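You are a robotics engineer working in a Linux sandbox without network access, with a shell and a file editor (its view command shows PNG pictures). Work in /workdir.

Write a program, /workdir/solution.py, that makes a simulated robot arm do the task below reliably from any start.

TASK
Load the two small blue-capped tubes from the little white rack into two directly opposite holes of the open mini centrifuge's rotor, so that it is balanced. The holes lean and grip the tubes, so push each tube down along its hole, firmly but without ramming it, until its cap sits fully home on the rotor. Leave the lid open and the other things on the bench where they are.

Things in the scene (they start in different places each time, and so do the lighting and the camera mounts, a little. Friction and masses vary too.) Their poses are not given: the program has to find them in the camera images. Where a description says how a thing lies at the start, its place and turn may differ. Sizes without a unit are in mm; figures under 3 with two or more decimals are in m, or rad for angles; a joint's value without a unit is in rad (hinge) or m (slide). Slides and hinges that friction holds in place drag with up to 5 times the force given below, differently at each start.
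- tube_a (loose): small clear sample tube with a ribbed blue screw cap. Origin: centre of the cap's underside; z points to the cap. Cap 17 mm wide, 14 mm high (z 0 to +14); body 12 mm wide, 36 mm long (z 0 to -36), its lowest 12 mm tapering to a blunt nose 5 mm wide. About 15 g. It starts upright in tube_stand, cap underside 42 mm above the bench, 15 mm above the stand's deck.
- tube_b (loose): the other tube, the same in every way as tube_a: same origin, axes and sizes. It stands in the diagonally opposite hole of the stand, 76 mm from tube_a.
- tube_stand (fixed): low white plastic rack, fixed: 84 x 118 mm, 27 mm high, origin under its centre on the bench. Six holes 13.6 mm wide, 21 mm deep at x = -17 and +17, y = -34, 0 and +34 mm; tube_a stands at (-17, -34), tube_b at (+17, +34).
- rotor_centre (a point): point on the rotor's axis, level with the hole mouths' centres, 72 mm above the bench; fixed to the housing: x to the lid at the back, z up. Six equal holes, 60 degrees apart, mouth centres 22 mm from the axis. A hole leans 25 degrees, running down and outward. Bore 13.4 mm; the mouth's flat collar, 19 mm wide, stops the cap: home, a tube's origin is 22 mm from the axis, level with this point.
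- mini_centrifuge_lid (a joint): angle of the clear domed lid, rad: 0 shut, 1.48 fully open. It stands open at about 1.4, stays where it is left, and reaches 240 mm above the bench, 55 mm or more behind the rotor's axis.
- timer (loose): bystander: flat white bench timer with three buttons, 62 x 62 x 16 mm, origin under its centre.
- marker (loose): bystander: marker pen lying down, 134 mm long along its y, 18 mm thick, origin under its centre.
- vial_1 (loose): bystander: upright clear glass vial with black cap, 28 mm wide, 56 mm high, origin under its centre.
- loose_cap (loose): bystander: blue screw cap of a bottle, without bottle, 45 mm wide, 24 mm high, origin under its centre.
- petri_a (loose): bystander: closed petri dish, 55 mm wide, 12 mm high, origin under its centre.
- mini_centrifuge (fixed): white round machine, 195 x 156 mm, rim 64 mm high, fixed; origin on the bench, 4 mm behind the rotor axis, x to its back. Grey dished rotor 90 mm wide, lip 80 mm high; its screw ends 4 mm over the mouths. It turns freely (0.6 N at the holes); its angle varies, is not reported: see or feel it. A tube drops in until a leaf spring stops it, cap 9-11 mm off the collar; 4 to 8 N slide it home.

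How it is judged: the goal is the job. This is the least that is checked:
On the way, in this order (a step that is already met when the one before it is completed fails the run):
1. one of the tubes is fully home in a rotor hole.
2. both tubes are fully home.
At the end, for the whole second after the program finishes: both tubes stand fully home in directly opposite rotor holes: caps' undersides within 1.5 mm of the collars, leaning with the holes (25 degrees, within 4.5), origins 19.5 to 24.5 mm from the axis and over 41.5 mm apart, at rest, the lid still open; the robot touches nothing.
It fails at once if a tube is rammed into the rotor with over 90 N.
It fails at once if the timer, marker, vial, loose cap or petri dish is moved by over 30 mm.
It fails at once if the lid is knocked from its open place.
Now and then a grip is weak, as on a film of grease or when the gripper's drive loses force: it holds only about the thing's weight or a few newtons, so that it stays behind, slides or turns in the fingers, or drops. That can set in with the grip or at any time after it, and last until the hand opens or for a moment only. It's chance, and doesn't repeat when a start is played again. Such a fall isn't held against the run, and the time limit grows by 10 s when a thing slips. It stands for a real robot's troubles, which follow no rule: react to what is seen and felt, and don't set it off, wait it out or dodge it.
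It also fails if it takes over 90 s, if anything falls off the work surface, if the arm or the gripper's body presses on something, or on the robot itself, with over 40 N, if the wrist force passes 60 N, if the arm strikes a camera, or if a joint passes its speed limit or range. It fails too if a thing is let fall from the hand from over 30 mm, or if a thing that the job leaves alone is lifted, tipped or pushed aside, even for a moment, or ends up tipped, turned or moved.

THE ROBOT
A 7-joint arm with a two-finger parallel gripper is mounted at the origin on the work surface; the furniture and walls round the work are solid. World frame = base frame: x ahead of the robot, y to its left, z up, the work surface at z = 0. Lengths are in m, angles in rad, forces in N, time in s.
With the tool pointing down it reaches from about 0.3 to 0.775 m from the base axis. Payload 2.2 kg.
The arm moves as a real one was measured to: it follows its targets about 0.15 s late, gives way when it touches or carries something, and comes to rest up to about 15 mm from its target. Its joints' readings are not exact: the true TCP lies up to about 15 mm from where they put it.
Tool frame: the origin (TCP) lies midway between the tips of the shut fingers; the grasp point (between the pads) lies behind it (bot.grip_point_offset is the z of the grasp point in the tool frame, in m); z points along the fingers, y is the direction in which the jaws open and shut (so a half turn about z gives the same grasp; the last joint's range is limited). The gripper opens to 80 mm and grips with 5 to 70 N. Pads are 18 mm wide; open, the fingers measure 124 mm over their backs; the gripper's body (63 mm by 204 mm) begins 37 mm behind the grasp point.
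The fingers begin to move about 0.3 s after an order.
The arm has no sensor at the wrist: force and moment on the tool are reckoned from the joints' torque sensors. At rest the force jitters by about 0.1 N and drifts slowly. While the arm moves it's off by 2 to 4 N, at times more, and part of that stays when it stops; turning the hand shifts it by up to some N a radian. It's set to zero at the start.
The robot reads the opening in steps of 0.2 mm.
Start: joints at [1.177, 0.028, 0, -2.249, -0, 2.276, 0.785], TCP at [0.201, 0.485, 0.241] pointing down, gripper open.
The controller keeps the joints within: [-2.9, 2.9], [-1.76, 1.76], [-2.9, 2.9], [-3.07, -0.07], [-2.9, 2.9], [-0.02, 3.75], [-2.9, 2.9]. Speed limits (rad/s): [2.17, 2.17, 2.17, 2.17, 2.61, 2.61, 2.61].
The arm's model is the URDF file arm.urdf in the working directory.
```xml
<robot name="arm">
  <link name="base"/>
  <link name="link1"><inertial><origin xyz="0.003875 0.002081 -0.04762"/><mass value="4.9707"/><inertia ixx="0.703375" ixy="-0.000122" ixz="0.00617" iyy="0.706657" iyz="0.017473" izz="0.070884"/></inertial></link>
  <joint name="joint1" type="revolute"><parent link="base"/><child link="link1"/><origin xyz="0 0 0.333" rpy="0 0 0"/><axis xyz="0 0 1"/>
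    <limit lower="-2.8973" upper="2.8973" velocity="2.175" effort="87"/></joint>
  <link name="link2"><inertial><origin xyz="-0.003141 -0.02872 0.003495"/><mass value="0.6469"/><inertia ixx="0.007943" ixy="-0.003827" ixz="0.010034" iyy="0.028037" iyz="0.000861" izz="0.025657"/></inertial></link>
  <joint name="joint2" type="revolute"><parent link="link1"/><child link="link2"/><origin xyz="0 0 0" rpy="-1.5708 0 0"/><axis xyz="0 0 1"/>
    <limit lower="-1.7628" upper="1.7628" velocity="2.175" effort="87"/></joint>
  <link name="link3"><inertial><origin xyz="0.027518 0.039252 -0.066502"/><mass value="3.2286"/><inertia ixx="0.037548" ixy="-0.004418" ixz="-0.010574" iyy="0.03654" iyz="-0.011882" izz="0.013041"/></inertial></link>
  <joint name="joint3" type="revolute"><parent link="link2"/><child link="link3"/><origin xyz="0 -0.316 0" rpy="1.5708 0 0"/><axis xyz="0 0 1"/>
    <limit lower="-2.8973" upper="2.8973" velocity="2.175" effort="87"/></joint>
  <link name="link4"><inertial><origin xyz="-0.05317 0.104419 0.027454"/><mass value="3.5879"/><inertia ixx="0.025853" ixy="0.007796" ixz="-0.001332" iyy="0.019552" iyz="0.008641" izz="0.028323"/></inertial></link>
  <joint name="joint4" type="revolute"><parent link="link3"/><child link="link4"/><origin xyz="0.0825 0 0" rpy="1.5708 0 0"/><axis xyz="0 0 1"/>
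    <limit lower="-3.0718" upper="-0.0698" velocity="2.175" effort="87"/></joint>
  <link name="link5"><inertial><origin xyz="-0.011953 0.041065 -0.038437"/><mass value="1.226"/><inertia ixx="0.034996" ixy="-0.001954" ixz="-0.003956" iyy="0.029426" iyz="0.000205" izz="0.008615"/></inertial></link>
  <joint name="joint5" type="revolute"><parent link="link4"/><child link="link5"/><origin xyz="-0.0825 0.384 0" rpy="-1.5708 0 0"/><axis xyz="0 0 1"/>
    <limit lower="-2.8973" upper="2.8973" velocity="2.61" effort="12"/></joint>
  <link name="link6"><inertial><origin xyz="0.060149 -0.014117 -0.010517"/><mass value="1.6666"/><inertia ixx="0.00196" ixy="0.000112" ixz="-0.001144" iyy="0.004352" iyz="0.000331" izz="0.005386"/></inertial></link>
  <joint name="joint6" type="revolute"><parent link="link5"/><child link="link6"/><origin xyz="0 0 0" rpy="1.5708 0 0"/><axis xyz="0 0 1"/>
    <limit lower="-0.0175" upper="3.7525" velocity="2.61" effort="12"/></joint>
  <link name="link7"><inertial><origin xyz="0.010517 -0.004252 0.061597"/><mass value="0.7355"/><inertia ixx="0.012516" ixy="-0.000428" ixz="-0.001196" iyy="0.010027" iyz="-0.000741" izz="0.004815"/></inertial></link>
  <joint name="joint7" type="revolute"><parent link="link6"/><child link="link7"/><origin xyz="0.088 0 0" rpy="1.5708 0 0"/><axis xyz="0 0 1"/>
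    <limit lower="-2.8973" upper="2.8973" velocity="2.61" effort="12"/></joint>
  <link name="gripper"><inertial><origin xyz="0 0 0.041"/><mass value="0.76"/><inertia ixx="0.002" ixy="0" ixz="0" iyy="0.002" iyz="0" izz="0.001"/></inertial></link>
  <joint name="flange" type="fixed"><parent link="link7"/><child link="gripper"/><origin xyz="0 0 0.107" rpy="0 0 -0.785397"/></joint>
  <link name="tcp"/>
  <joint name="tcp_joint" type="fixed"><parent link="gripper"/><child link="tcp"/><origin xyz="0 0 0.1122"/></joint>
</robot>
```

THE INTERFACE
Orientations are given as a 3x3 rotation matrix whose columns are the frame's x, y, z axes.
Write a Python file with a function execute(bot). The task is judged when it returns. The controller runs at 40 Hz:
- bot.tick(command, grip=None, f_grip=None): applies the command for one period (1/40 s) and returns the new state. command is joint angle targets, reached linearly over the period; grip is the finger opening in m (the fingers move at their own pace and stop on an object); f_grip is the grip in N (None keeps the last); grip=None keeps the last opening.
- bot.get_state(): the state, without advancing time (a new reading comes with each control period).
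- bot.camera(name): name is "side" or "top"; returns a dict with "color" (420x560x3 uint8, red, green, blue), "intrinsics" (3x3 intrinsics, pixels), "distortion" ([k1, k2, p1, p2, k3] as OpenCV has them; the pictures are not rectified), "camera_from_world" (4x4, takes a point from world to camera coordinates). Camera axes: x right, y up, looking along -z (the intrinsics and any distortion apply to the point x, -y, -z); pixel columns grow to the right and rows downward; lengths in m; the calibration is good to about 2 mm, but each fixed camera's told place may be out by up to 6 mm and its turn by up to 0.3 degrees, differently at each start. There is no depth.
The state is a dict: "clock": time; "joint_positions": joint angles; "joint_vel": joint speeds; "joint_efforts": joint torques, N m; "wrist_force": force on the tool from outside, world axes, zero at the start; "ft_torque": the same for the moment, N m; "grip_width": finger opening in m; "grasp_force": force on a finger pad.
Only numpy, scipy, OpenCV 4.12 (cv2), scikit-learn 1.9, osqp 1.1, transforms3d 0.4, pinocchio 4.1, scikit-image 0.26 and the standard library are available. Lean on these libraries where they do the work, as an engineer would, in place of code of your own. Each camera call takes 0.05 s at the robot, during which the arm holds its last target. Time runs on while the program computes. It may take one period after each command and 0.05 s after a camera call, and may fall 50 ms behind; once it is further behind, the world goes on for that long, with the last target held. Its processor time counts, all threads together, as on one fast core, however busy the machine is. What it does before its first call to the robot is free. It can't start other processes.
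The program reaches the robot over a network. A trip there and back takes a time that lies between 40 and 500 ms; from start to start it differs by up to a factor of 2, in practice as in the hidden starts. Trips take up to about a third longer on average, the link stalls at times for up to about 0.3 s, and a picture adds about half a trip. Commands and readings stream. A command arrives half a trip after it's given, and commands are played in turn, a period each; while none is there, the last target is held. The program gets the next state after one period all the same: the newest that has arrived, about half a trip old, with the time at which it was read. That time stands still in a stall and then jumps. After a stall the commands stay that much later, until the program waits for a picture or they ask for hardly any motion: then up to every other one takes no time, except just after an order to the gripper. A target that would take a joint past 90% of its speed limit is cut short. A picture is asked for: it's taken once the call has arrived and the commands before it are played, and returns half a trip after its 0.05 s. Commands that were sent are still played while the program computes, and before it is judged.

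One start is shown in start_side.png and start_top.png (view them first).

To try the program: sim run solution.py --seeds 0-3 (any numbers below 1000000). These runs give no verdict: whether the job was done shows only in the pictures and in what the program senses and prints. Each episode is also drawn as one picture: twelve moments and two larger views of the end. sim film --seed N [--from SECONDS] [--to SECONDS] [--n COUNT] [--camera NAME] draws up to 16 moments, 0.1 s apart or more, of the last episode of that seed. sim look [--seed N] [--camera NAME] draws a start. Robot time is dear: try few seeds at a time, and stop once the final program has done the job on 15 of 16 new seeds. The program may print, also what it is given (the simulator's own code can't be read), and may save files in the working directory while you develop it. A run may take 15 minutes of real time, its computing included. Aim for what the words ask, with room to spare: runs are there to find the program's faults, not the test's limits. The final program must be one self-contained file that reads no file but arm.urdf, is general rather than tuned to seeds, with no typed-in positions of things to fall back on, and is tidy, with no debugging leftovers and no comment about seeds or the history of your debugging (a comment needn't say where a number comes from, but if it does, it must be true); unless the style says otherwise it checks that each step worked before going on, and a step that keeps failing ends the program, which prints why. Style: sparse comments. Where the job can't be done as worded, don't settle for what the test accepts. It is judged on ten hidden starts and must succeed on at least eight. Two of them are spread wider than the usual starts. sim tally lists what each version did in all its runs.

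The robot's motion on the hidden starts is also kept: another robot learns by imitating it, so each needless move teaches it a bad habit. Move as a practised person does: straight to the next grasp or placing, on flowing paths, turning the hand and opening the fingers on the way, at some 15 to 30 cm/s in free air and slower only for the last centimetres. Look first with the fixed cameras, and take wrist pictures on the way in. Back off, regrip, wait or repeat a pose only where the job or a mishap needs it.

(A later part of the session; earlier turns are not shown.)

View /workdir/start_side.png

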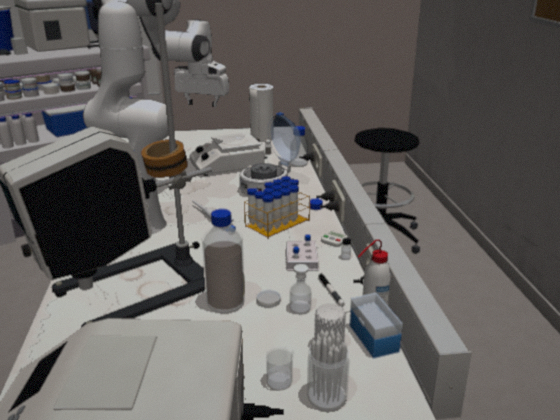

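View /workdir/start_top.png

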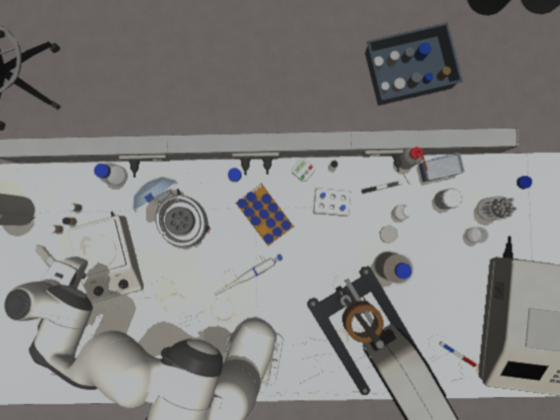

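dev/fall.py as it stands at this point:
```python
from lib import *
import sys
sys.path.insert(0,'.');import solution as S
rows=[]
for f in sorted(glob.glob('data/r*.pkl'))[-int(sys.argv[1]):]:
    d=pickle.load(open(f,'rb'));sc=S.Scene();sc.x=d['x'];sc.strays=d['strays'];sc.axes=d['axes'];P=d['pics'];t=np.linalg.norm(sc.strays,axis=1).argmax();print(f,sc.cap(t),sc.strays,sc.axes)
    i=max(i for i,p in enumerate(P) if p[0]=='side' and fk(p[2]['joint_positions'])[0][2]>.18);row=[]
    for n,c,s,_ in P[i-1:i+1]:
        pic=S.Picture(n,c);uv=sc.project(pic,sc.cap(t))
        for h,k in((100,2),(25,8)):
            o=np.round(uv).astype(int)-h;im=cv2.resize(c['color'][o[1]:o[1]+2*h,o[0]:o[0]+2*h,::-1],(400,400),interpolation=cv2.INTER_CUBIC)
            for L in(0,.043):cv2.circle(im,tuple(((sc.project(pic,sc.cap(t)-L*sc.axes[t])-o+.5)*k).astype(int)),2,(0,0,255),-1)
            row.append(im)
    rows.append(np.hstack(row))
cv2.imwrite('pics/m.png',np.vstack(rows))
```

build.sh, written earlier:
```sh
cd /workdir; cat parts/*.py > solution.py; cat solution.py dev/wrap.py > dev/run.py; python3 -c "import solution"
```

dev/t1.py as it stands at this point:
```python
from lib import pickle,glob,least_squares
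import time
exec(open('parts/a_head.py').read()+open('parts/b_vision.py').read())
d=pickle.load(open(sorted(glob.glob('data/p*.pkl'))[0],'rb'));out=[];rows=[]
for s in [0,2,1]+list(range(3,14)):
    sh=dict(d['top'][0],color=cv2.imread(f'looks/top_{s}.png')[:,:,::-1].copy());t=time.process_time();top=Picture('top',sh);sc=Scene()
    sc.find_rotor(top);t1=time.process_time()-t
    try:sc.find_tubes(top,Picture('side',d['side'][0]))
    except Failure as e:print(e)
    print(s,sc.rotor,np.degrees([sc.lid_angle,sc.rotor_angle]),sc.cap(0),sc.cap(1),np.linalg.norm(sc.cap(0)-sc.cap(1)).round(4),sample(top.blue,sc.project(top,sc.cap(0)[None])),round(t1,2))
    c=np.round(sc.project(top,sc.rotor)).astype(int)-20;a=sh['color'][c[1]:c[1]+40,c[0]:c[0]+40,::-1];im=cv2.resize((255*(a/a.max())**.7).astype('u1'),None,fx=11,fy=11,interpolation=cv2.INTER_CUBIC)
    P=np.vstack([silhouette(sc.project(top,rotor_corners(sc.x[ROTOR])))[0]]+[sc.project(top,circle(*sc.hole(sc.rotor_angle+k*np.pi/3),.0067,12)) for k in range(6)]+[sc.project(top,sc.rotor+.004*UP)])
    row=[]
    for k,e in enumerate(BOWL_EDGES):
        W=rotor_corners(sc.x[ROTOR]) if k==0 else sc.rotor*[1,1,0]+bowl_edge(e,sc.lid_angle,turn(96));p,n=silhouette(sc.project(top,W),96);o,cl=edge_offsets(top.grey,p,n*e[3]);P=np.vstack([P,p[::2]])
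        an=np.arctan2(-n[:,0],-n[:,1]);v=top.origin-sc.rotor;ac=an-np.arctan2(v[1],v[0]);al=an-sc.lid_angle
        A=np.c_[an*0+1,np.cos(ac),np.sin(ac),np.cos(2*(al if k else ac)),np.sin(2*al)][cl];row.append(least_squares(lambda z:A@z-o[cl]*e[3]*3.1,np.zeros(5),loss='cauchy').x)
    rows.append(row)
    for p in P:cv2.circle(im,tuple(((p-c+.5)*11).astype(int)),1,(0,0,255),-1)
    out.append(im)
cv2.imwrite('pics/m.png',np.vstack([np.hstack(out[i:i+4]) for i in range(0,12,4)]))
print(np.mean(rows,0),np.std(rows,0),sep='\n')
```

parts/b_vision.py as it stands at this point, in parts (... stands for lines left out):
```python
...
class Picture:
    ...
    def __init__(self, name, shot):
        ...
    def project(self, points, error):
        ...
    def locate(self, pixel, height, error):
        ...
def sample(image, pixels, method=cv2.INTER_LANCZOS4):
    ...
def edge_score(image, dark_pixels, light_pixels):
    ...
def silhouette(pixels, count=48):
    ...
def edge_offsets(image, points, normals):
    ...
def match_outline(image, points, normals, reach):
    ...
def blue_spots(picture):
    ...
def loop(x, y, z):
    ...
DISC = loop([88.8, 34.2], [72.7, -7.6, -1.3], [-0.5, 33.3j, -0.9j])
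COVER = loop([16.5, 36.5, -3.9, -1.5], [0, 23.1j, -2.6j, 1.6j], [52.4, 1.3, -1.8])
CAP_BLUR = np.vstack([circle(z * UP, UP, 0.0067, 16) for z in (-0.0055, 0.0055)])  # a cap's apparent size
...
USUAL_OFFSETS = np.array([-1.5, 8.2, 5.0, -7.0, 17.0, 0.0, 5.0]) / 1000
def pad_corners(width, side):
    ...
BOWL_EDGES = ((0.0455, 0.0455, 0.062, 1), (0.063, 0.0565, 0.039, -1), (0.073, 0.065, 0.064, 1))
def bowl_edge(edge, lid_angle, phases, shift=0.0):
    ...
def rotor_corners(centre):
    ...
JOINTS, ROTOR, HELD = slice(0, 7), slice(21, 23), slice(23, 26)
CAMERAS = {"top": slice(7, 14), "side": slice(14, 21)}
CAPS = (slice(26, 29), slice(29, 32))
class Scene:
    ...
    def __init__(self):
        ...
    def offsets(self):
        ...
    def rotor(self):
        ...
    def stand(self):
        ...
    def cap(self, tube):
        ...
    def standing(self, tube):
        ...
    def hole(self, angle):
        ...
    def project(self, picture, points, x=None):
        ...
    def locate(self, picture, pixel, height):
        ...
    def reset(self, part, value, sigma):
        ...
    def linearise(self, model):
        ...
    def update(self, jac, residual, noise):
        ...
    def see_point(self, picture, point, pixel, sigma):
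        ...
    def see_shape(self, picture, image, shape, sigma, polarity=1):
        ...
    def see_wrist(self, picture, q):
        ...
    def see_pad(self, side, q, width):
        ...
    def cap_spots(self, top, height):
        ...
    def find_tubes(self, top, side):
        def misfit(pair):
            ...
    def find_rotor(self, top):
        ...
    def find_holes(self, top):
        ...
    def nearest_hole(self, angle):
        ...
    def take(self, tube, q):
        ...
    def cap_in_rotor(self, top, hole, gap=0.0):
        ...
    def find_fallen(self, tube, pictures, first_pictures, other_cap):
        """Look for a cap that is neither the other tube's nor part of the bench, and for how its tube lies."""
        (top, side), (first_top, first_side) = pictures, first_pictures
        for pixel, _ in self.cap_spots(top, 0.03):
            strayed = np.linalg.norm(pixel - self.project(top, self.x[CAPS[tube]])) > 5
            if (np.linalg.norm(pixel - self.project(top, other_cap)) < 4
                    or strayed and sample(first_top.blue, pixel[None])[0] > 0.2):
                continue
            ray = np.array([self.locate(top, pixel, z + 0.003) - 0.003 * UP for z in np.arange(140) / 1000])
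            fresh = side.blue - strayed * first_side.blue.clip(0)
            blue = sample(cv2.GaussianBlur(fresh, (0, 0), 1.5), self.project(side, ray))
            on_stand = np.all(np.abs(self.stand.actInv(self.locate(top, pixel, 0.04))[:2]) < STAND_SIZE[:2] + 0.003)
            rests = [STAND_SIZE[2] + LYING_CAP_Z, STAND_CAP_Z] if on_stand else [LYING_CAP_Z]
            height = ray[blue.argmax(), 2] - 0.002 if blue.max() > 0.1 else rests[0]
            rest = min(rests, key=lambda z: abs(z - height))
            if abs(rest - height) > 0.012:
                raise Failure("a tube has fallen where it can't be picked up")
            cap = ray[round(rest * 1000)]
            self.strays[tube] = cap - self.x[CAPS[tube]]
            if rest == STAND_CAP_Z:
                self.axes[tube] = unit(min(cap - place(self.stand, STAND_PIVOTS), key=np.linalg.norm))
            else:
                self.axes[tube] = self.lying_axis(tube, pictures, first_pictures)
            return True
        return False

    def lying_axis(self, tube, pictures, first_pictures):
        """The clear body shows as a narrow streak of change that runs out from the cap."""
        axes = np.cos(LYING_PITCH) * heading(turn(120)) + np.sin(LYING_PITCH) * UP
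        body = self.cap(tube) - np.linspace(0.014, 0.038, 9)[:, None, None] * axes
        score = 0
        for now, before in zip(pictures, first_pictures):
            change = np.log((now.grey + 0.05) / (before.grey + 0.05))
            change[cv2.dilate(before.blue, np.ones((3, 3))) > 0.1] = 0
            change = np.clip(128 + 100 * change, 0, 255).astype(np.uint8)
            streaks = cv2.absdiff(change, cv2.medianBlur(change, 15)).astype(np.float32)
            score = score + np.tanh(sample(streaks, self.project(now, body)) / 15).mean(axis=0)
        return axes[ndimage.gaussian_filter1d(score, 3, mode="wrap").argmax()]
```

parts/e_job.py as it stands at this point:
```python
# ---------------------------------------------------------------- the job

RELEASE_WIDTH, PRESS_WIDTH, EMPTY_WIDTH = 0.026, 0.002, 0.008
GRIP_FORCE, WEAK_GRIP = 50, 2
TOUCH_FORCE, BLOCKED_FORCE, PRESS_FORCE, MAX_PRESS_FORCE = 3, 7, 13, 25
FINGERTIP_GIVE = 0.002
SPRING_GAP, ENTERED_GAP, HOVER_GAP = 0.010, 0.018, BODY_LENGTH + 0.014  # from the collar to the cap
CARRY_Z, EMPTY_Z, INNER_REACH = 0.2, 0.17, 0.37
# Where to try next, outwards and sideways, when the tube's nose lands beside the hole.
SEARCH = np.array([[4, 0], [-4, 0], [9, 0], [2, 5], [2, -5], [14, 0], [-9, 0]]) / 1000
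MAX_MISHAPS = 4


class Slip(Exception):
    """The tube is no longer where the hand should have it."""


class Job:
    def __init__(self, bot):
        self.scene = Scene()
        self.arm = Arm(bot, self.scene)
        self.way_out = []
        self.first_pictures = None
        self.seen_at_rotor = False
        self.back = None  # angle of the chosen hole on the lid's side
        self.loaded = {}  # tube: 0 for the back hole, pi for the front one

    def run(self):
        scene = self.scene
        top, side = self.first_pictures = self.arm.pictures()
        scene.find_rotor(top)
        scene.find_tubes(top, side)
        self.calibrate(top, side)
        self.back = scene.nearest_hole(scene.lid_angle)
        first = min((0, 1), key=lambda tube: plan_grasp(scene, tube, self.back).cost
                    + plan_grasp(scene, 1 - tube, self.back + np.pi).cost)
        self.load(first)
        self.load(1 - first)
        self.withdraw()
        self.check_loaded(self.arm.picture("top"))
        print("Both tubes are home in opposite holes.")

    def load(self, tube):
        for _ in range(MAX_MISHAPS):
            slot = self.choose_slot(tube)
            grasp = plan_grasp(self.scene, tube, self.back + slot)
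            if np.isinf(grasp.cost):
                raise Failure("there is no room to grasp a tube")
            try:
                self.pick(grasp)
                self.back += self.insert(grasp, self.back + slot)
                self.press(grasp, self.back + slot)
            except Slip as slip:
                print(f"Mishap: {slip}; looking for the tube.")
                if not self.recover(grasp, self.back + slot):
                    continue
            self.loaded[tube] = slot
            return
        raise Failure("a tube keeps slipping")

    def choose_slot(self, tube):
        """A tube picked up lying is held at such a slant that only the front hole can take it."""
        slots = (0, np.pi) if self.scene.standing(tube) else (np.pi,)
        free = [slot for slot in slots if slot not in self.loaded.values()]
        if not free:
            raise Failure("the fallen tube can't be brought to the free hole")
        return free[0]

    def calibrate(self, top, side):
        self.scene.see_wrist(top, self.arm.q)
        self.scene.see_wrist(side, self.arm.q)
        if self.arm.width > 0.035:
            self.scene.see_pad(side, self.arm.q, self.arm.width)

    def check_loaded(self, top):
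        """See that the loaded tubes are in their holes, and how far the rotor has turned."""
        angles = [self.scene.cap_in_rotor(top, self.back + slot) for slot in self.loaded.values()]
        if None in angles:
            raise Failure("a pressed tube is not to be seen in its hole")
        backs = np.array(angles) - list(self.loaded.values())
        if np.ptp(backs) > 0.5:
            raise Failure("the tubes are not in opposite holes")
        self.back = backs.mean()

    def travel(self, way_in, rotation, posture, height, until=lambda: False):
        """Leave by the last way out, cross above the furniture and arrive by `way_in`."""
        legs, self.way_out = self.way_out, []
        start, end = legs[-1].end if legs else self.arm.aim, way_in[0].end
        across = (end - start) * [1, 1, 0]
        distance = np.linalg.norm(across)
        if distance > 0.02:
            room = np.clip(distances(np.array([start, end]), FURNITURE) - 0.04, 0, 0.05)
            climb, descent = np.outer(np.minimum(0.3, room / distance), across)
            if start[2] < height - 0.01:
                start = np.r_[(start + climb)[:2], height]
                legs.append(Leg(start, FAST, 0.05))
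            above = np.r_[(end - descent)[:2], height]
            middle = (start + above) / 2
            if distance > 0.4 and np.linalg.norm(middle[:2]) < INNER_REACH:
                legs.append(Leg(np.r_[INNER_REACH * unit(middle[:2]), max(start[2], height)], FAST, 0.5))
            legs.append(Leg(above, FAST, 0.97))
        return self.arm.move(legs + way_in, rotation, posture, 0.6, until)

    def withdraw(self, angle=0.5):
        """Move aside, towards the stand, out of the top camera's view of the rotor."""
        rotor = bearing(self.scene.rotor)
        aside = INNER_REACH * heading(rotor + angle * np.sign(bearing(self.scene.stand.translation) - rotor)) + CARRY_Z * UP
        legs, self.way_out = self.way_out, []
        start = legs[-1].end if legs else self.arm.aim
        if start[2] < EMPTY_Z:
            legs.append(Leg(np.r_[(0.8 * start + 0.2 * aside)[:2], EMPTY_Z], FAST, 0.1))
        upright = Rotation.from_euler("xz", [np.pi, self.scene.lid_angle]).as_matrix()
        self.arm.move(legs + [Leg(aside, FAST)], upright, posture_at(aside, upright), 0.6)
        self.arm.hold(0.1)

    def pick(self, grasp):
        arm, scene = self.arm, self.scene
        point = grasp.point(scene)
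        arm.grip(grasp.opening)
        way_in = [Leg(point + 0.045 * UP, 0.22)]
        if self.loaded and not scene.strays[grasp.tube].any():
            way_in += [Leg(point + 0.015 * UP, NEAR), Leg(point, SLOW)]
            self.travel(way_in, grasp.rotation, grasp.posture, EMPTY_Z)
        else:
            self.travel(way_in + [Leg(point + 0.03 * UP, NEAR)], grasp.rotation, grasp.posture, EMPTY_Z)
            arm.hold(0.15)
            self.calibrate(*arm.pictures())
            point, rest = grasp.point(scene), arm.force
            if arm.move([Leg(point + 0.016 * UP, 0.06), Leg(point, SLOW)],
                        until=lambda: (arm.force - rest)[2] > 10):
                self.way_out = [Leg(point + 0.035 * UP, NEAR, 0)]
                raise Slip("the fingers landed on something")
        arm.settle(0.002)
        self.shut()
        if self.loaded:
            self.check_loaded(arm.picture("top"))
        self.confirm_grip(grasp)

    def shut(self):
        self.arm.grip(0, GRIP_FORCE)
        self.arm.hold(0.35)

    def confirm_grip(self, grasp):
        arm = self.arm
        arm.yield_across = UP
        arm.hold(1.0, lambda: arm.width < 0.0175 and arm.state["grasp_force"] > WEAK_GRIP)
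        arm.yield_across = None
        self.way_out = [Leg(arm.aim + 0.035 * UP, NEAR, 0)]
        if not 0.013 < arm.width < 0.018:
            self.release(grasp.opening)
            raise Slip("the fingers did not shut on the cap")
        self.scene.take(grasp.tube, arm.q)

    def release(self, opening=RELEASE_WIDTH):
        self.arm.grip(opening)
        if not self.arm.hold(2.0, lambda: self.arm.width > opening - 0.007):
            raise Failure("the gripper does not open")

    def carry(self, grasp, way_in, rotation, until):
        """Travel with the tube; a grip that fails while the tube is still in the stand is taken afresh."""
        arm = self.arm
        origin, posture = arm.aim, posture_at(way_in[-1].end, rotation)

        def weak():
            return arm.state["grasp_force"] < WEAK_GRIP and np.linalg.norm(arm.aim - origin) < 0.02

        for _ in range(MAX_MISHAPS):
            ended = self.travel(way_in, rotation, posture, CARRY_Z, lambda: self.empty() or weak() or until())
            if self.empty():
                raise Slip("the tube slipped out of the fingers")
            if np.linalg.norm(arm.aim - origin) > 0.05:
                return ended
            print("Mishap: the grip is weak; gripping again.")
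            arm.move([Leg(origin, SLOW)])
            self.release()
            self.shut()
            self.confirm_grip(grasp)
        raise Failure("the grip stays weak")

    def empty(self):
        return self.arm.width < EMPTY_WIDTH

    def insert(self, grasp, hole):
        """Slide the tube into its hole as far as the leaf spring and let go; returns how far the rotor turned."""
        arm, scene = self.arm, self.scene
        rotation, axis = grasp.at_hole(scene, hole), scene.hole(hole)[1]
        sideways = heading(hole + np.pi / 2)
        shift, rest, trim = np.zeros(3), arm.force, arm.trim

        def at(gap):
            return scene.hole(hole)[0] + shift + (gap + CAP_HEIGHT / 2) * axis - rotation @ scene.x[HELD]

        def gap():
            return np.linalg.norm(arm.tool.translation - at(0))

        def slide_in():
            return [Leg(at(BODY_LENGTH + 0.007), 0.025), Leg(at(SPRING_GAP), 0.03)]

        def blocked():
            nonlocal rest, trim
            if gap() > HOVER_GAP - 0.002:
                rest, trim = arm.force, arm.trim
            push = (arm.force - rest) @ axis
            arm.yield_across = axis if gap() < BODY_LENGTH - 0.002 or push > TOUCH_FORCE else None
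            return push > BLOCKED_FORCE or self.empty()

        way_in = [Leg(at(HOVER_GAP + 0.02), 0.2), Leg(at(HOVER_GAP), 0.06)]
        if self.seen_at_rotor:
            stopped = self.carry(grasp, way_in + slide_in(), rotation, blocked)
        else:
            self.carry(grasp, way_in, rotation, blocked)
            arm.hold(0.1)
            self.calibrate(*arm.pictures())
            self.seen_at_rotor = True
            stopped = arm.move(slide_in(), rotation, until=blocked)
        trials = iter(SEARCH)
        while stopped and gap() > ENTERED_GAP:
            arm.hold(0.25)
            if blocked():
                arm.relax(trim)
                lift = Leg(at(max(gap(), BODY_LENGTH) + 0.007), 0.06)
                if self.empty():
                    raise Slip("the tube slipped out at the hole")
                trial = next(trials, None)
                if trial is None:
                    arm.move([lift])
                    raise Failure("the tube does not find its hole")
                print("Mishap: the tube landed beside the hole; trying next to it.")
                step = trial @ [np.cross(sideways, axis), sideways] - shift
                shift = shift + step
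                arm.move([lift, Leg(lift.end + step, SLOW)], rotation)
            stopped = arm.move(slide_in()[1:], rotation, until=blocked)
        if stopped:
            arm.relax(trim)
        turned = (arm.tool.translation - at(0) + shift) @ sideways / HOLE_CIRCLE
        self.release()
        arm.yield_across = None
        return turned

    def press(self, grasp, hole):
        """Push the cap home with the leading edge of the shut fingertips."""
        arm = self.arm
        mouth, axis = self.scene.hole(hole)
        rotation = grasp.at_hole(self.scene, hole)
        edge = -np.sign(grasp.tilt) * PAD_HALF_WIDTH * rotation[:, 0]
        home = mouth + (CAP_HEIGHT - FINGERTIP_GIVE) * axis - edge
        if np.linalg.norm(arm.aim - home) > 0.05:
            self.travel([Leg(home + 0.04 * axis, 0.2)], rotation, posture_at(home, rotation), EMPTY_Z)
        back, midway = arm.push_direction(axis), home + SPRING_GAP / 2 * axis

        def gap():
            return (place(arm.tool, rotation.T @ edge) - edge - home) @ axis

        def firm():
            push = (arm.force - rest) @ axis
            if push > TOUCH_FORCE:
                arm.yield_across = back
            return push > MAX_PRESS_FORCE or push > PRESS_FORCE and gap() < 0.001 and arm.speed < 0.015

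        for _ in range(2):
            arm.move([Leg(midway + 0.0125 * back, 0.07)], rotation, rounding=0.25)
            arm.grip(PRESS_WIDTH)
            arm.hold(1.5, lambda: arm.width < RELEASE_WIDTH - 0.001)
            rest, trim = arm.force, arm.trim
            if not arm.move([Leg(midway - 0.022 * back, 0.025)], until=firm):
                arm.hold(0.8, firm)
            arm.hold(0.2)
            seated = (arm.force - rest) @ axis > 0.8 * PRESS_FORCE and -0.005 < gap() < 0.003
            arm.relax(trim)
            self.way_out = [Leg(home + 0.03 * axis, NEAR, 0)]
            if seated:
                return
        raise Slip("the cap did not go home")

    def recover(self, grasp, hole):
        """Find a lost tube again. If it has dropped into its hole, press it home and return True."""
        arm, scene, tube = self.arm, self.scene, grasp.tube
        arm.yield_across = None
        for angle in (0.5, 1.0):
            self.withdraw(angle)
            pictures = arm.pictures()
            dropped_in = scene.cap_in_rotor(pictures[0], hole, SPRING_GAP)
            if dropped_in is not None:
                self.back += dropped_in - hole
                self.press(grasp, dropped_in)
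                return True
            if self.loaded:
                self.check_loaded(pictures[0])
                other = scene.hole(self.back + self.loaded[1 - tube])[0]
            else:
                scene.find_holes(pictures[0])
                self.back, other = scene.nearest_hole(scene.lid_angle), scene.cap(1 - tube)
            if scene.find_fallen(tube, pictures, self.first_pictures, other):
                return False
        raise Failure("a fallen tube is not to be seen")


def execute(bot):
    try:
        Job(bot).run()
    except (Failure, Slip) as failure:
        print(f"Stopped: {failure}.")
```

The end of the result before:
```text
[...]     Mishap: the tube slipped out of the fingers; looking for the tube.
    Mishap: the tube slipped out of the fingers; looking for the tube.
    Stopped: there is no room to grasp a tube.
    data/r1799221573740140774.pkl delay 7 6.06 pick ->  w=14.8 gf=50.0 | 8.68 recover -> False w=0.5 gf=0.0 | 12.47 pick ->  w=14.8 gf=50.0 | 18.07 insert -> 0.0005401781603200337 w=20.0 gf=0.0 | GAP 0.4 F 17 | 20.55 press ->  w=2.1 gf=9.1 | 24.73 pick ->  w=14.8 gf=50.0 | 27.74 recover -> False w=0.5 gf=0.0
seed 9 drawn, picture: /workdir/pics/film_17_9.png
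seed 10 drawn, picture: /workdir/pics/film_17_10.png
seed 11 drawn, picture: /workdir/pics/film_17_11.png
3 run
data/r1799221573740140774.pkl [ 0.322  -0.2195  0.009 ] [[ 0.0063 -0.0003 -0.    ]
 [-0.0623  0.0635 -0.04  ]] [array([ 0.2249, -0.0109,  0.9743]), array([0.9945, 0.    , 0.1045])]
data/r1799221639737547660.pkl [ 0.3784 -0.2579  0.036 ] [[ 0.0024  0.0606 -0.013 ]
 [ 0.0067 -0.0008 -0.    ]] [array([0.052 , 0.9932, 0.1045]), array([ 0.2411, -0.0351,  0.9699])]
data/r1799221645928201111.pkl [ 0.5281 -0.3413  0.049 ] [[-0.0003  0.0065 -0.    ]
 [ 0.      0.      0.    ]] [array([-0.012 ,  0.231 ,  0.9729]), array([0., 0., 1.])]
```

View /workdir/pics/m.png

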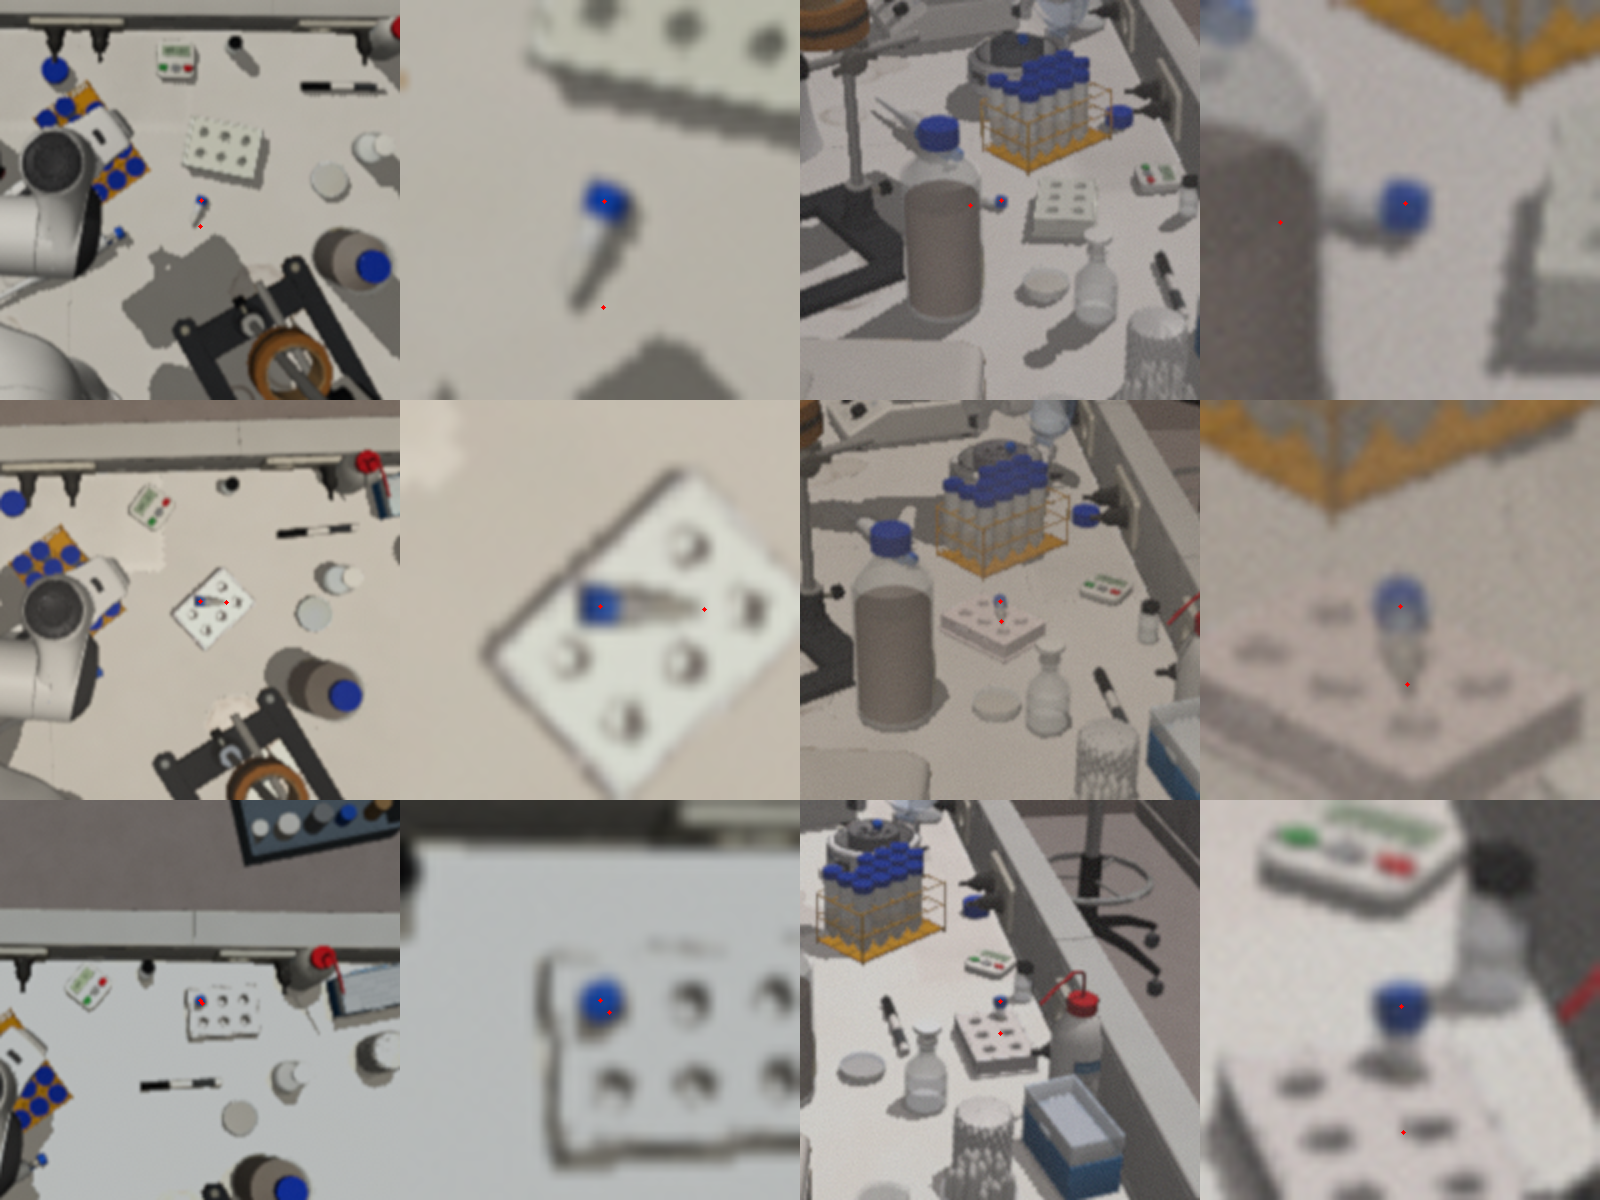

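```bash
cd /workdir; python3 - <<'E'
s=open('parts/b_vision.py').read()
a=s.index("    def lying_axis")
s=s[:a]+'''    def lying_axis(self, tube, top, first_top):
        """The clear body and its shadow show as a narrow streak of change that runs out from the cap."""
        change = np.log((top.grey + 0.05) / (first_top.grey + 0.05))
        change[cv2.dilate(first_top.blue, np.ones((3, 3))) > 0.1] = 0
        change = np.clip(128 + 100 * change, 0, 255).astype(np.uint8)
        streaks = cv2.absdiff(change, cv2.medianBlur(change, 15)).astype(np.float32)
        angles = turn(120)
        body = self.cap(tube) - np.linspace(0.014, 0.038, 9)[:, None, None] * heading(angles)
        score = np.tanh(sample(streaks, self.project(top, body)) / 15).mean(axis=0)
        angle = angles[ndimage.gaussian_filter1d(score, 3, mode="wrap").argmax()]

        # A shadow shifts the streak sideways, but its edges still run along the tube.
        along, across = np.meshgrid(np.arange(-36, -16), np.arange(-10, 11), indexing="ij")
        patch = (along[..., None] * heading(angle) + across[..., None] * heading(angle + np.pi / 2)) / 1000
        slope = np.gradient(sample(top.grey, self.project(top, self.cap(tube) + patch)))
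        angle += np.clip(np.angle(np.sum((slope[1] - 1j * slope[0]) ** 2)) / 2, -0.45, 0.45)
        return np.cos(LYING_PITCH) * heading(angle) + np.sin(LYING_PITCH) * UP


'''
s=s.replace("self.lying_axis(tube, pictures, first_pictures)","self.lying_axis(tube, top, first_top)")
open('parts/b_vision.py','w').write(s)
s=open('parts/e_job.py').read()
s=s.replace("SPRING_GAP, ENTERED_GAP, HOVER_GAP = 0.010, 0.018, BODY_LENGTH + 0.014  # from the collar to the cap","# From the collar to the cap: at the spring, with the body in the hole, with the nose in it, and before it.\nSPRING_GAP, ENTERED_GAP, NOSE_IN_GAP, HOVER_GAP = 0.010, 0.021, 0.027, BODY_LENGTH + 0.014")
s=s.replace("return push > BLOCKED_FORCE or","return push > (PRESS_FORCE if gap() < NOSE_IN_GAP else BLOCKED_FORCE) or")
open('parts/e_job.py','w').write(s)
s=open('dev/fall.py').read().replace(";row=[]\n",";row=[];print(np.degrees(S.bearing(sc.lying_axis(t,S.Picture('top',P[i-1][1]),S.Picture('top',P[0][1])))))\n");open('dev/fall.py','w').write(s)
E
sh dev/build.sh; python3 dev/fall.py 3
for s in $(seq 14 49); do f=$(sim look --seed $((s+500)) --camera top | sed 's/picture: //'); mv $f looks/top_$s.png; done
sed 's/\[0,2,1\]+list(range(3,14))/range(14,50)/; s/fx=11,fy=11/fx=6,fy=6/; s/\*11)/*6)/; s/out\[i:i+4\]) for i in range(0,12,4)/out[i:i+6]) for i in range(0,36,6)/; s/for p in P:cv2.circle(im,tuple(((p-c+.5)\*6).astype(int)),1/for p in P:cv2.circle(im,tuple(((p-c+.5)*6).astype(int)),0/' dev/t1.py > dev/t5.py; OMP_NUM_THREADS=1 python3 dev/t5.py;  OMP_NUM_THREADS=1 python3 dev/learn.py 8 .0001 .002 | tail -22
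```

View /workdir/pics/m.png

```text
data/r1799221573740140774.pkl [ 0.322  -0.2195  0.009 ] [[ 0.0063 -0.0003 -0.    ]
 [-0.0623  0.0635 -0.04  ]] [array([ 0.2249, -0.0109,  0.9743]), array([0.9945, 0.    , 0.1045])]
-28.783100097868157
data/r1799221639737547660.pkl [ 0.3784 -0.2579  0.036 ] [[ 0.0024  0.0606 -0.013 ]
 [ 0.0067 -0.0008 -0.    ]] [array([0.052 , 0.9932, 0.1045]), array([ 0.2411, -0.0351,  0.9699])]
81.25996366303464
data/r1799221645928201111.pkl [ 0.5281 -0.3413  0.049 ] [[-0.0003  0.0065 -0.    ]
 [ 0.      0.      0.    ]] [array([-0.012 ,  0.231 ,  0.9729]), array([0., 0., 1.])]
-1.9093770070689753
14 [0.3286 0.2538 0.072 ] [ 40.8   -13.317] [ 0.4758 -0.293   0.049 ] [ 0.47   -0.2173  0.049 ] 0.0759 [0.7201] 0.14
15 [0.4235 0.2084 0.072 ] [ 43.2    -13.8798] [ 0.4765 -0.307   0.049 ] [ 0.4171 -0.3536  0.049 ] 0.0754 [0.7651] 0.11
16 [0.3784 0.268  0.072 ] [40.8    20.5436] [ 0.4624 -0.32    0.049 ] [ 0.4478 -0.2464  0.049 ] 0.0751 [0.7937] 0.1
17 [0.3925 0.2541 0.072 ] [ 33.6    -22.8763] [ 0.3867 -0.2871  0.049 ] [ 0.3289 -0.3363  0.049 ] 0.0759 [0.8447] 0.11
18 [0.4109 0.1906 0.072 ] [38.4    20.5715] [ 0.3916 -0.216   0.049 ] [ 0.3582 -0.2842  0.049 ] 0.0759 [0.788] 0.11
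19 [0.3737 0.2143 0.072 ] [40.8 16.9] [ 0.4364 -0.233   0.049 ] [ 0.3873 -0.2905  0.049 ] 0.0756 [0.6325] 0.11
20 [0.404  0.1849 0.072 ] [40.8     4.8888] [ 0.3639 -0.3613  0.049 ] [ 0.3497 -0.2861  0.049 ] 0.0766 [0.6872] 0.12
21 [0.3833 0.239  0.072 ] [ 36.    -24.606] [ 0.4758 -0.3064  0.049 ] [ 0.4517 -0.235   0.049 ] 0.0754 [0.6695] 0.11
22 [0.3436 0.2525 0.072 ] [36.     23.5177] [ 0.3769 -0.2076  0.049 ] [ 0.3392 -0.2727  0.049 ] 0.0753 [0.7549] 0.11
23 [0.4211 0.27   0.072 ] [48.     -0.1619] [ 0.4087 -0.2209  0.049 ] [ 0.3808 -0.2909  0.049 ] 0.0753 [0.6567] 0.11
24 [0.3906 0.2403 0.072 ] [36.     -8.0574] [ 0.5189 -0.2829  0.049 ] [ 0.508 -0.357  0.049] 0.0749 [0.7545] 0.11
25 [0.394  0.2342 0.072 ] [ 33.6    -13.5256] [ 0.4351 -0.2513  0.049 ] [ 0.3986 -0.185   0.049 ] 0.0756 [0.8228] 0.11
26 [0.434  0.2452 0.072 ] [52.8     5.4685] [ 0.486  -0.3374  0.049 ] [ 0.4767 -0.262   0.049 ] 0.076 [0.5672] 0.11
27 [0.3789 0.2165 0.072 ] [40.8    22.5386] [ 0.4246 -0.2212  0.049 ] [ 0.3967 -0.2907  0.049 ] 0.0749 [0.8079] 0.11
28 [0.4621 0.2304 0.072 ] [36.    26.327] [ 0.4026 -0.2113  0.049 ] [ 0.3517 -0.267   0.049 ] 0.0755 [0.716] 0.11
29 [0.4392 0.2972 0.072 ] [38.4    23.4607] [ 0.4642 -0.3181  0.049 ] [ 0.4342 -0.249   0.049 ] 0.0754 [0.7588] 0.11
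30 [0.4081 0.2156 0.072 ] [45.6    25.9677] [ 0.4847 -0.2712  0.049 ] [ 0.4738 -0.1959  0.049 ] 0.0761 [0.6889] 0.11
31 [0.394 0.273 0.072] [48.     13.3098] [ 0.4299 -0.3605  0.049 ] [ 0.4277 -0.2857  0.049 ] 0.0748 [0.7578] 0.12
32 [0.3893 0.1738 0.072 ] [52.8    21.0279] [ 0.3908 -0.2947  0.049 ] [ 0.3874 -0.3694  0.049 ] 0.0749 [0.635] 0.12
33 [0.4401 0.2839 0.072 ] [ 38.4    -11.7269] [ 0.4835 -0.3596  0.049 ] [ 0.4697 -0.2848  0.049 ] 0.0761 [0.5593] 0.11
34 [0.392  0.2822 0.072 ] [ 52.8    -12.7237] [ 0.4322 -0.2652  0.049 ] [ 0.4041 -0.1945  0.049 ] 0.076 [0.7101] 0.11
35 [0.4003 0.2672 0.072 ] [43.2    -5.0082] [ 0.3517 -0.3133  0.049 ] [ 0.3299 -0.2408  0.049 ] 0.0757 [0.6761] 0.1
36 [0.399  0.2395 0.072 ] [50.4   6.99] [ 0.4473 -0.2384  0.049 ] [ 0.4224 -0.1678  0.049 ] 0.0749 [0.8192] 0.1
37 [0.3955 0.2964 0.072 ] [43.2    17.5694] [ 0.4119 -0.1796  0.049 ] [ 0.3861 -0.251   0.049 ] 0.0759 [0.6682] 0.1
38 [0.4007 0.2224 0.072 ] [ 40.8    -19.8358] [ 0.4686 -0.2701  0.049 ] [ 0.427  -0.3337  0.049 ] 0.076 [0.5594] 0.11
39 [0.4538 0.2755 0.072 ] [50.4    -8.3634] [ 0.4738 -0.3128  0.049 ] [ 0.4476 -0.2423  0.049 ] 0.0752 [0.7575] 0.1
40 [0.4434 0.2033 0.072 ] [55.2     0.3886] [ 0.436  -0.3038  0.049 ] [ 0.3934 -0.3648  0.049 ] 0.0744 [0.8206] 0.11
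41 [0.433  0.2621 0.072 ] [40.8   -0.118] [ 0.349  -0.3348  0.049 ] [ 0.342  -0.2601  0.049 ] 0.075 [0.7292] 0.11
42 [0.4075 0.2515 0.072 ] [28.8    24.1773] [ 0.4659 -0.3032  0.049 ] [ 0.4638 -0.2292  0.049 ] 0.0741 [0.8411] 0.11
43 [0.4339 0.2764 0.072 ] [43.2    3.037] [ 0.3569 -0.3285  0.049 ] [ 0.3417 -0.2551  0.049 ] 0.0749 [0.8587] 0.1
44 [0.3792 0.2673 0.072 ] [ 38.4   -23.918] [ 0.5071 -0.2597  0.049 ] [ 0.465  -0.3225  0.049 ] 0.0756 [0.6064] 0.11
45 [0.4288 0.1577 0.072 ] [52.8    23.4596] [ 0.4651 -0.2923  0.049 ] [ 0.418  -0.3508  0.049 ] 0.0751 [0.8142] 0.11
46 [0.4384 0.2753 0.072 ] [55.2    -8.4637] [ 0.4751 -0.2062  0.049 ] [ 0.4745 -0.2817  0.049 ] 0.0756 [0.828] 0.11
47 [0.4094 0.1805 0.072 ] [ 40.8   -23.555] [ 0.3612 -0.1917  0.049 ] [ 0.351  -0.2662  0.049 ] 0.0751 [0.7754] 0.11
48 [0.361  0.2983 0.072 ] [ 40.8    -15.4831] [ 0.4005 -0.2686  0.049 ] [ 0.3928 -0.3432  0.049 ] 0.075 [0.7863] 0.11
49 [0.4341 0.2726 0.072 ] [36.     27.4714] [ 0.5303 -0.2201  0.049 ] [ 0.5042 -0.2908  0.049 ] 0.0754 [0.6429] 0.11
[[-0.0717  0.2182  0.0912  0.9552 -0.6973]
 [-0.0779 -0.1698 -0.2385  0.0324 -0.7859]
 [ 0.0082 -0.0911  0.0575  0.0627  0.1036]]
[[0.4094 0.3376 0.3093 2.5717 2.7024]
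 [0.536  0.3735 0.349  0.4788 0.4048]
 [0.5226 0.2456 0.3193 0.1602 0.32  ]]
Traceback (most recent call last):
  File "/workdir/dev/learn.py", line 38, in <module>
    pts,n=silhouette(p.project(shape(k,g,x,q,w),x[CAMERAS[p.name]]));pol=-1 if k=='cover' else 1
                               ~~~~~^^^^^^^^^^^
  File "/workdir/dev/learn.py", line 20, in shape
    c=x[CAPS[int(k[3])]];return c+(cap_corners(c,UP)-c)*(1+g[25]/.008)
                                   ^^^^^^^^^^^
NameError: name 'cap_corners' is not defined. Did you mean: 'pad_corners'?
```

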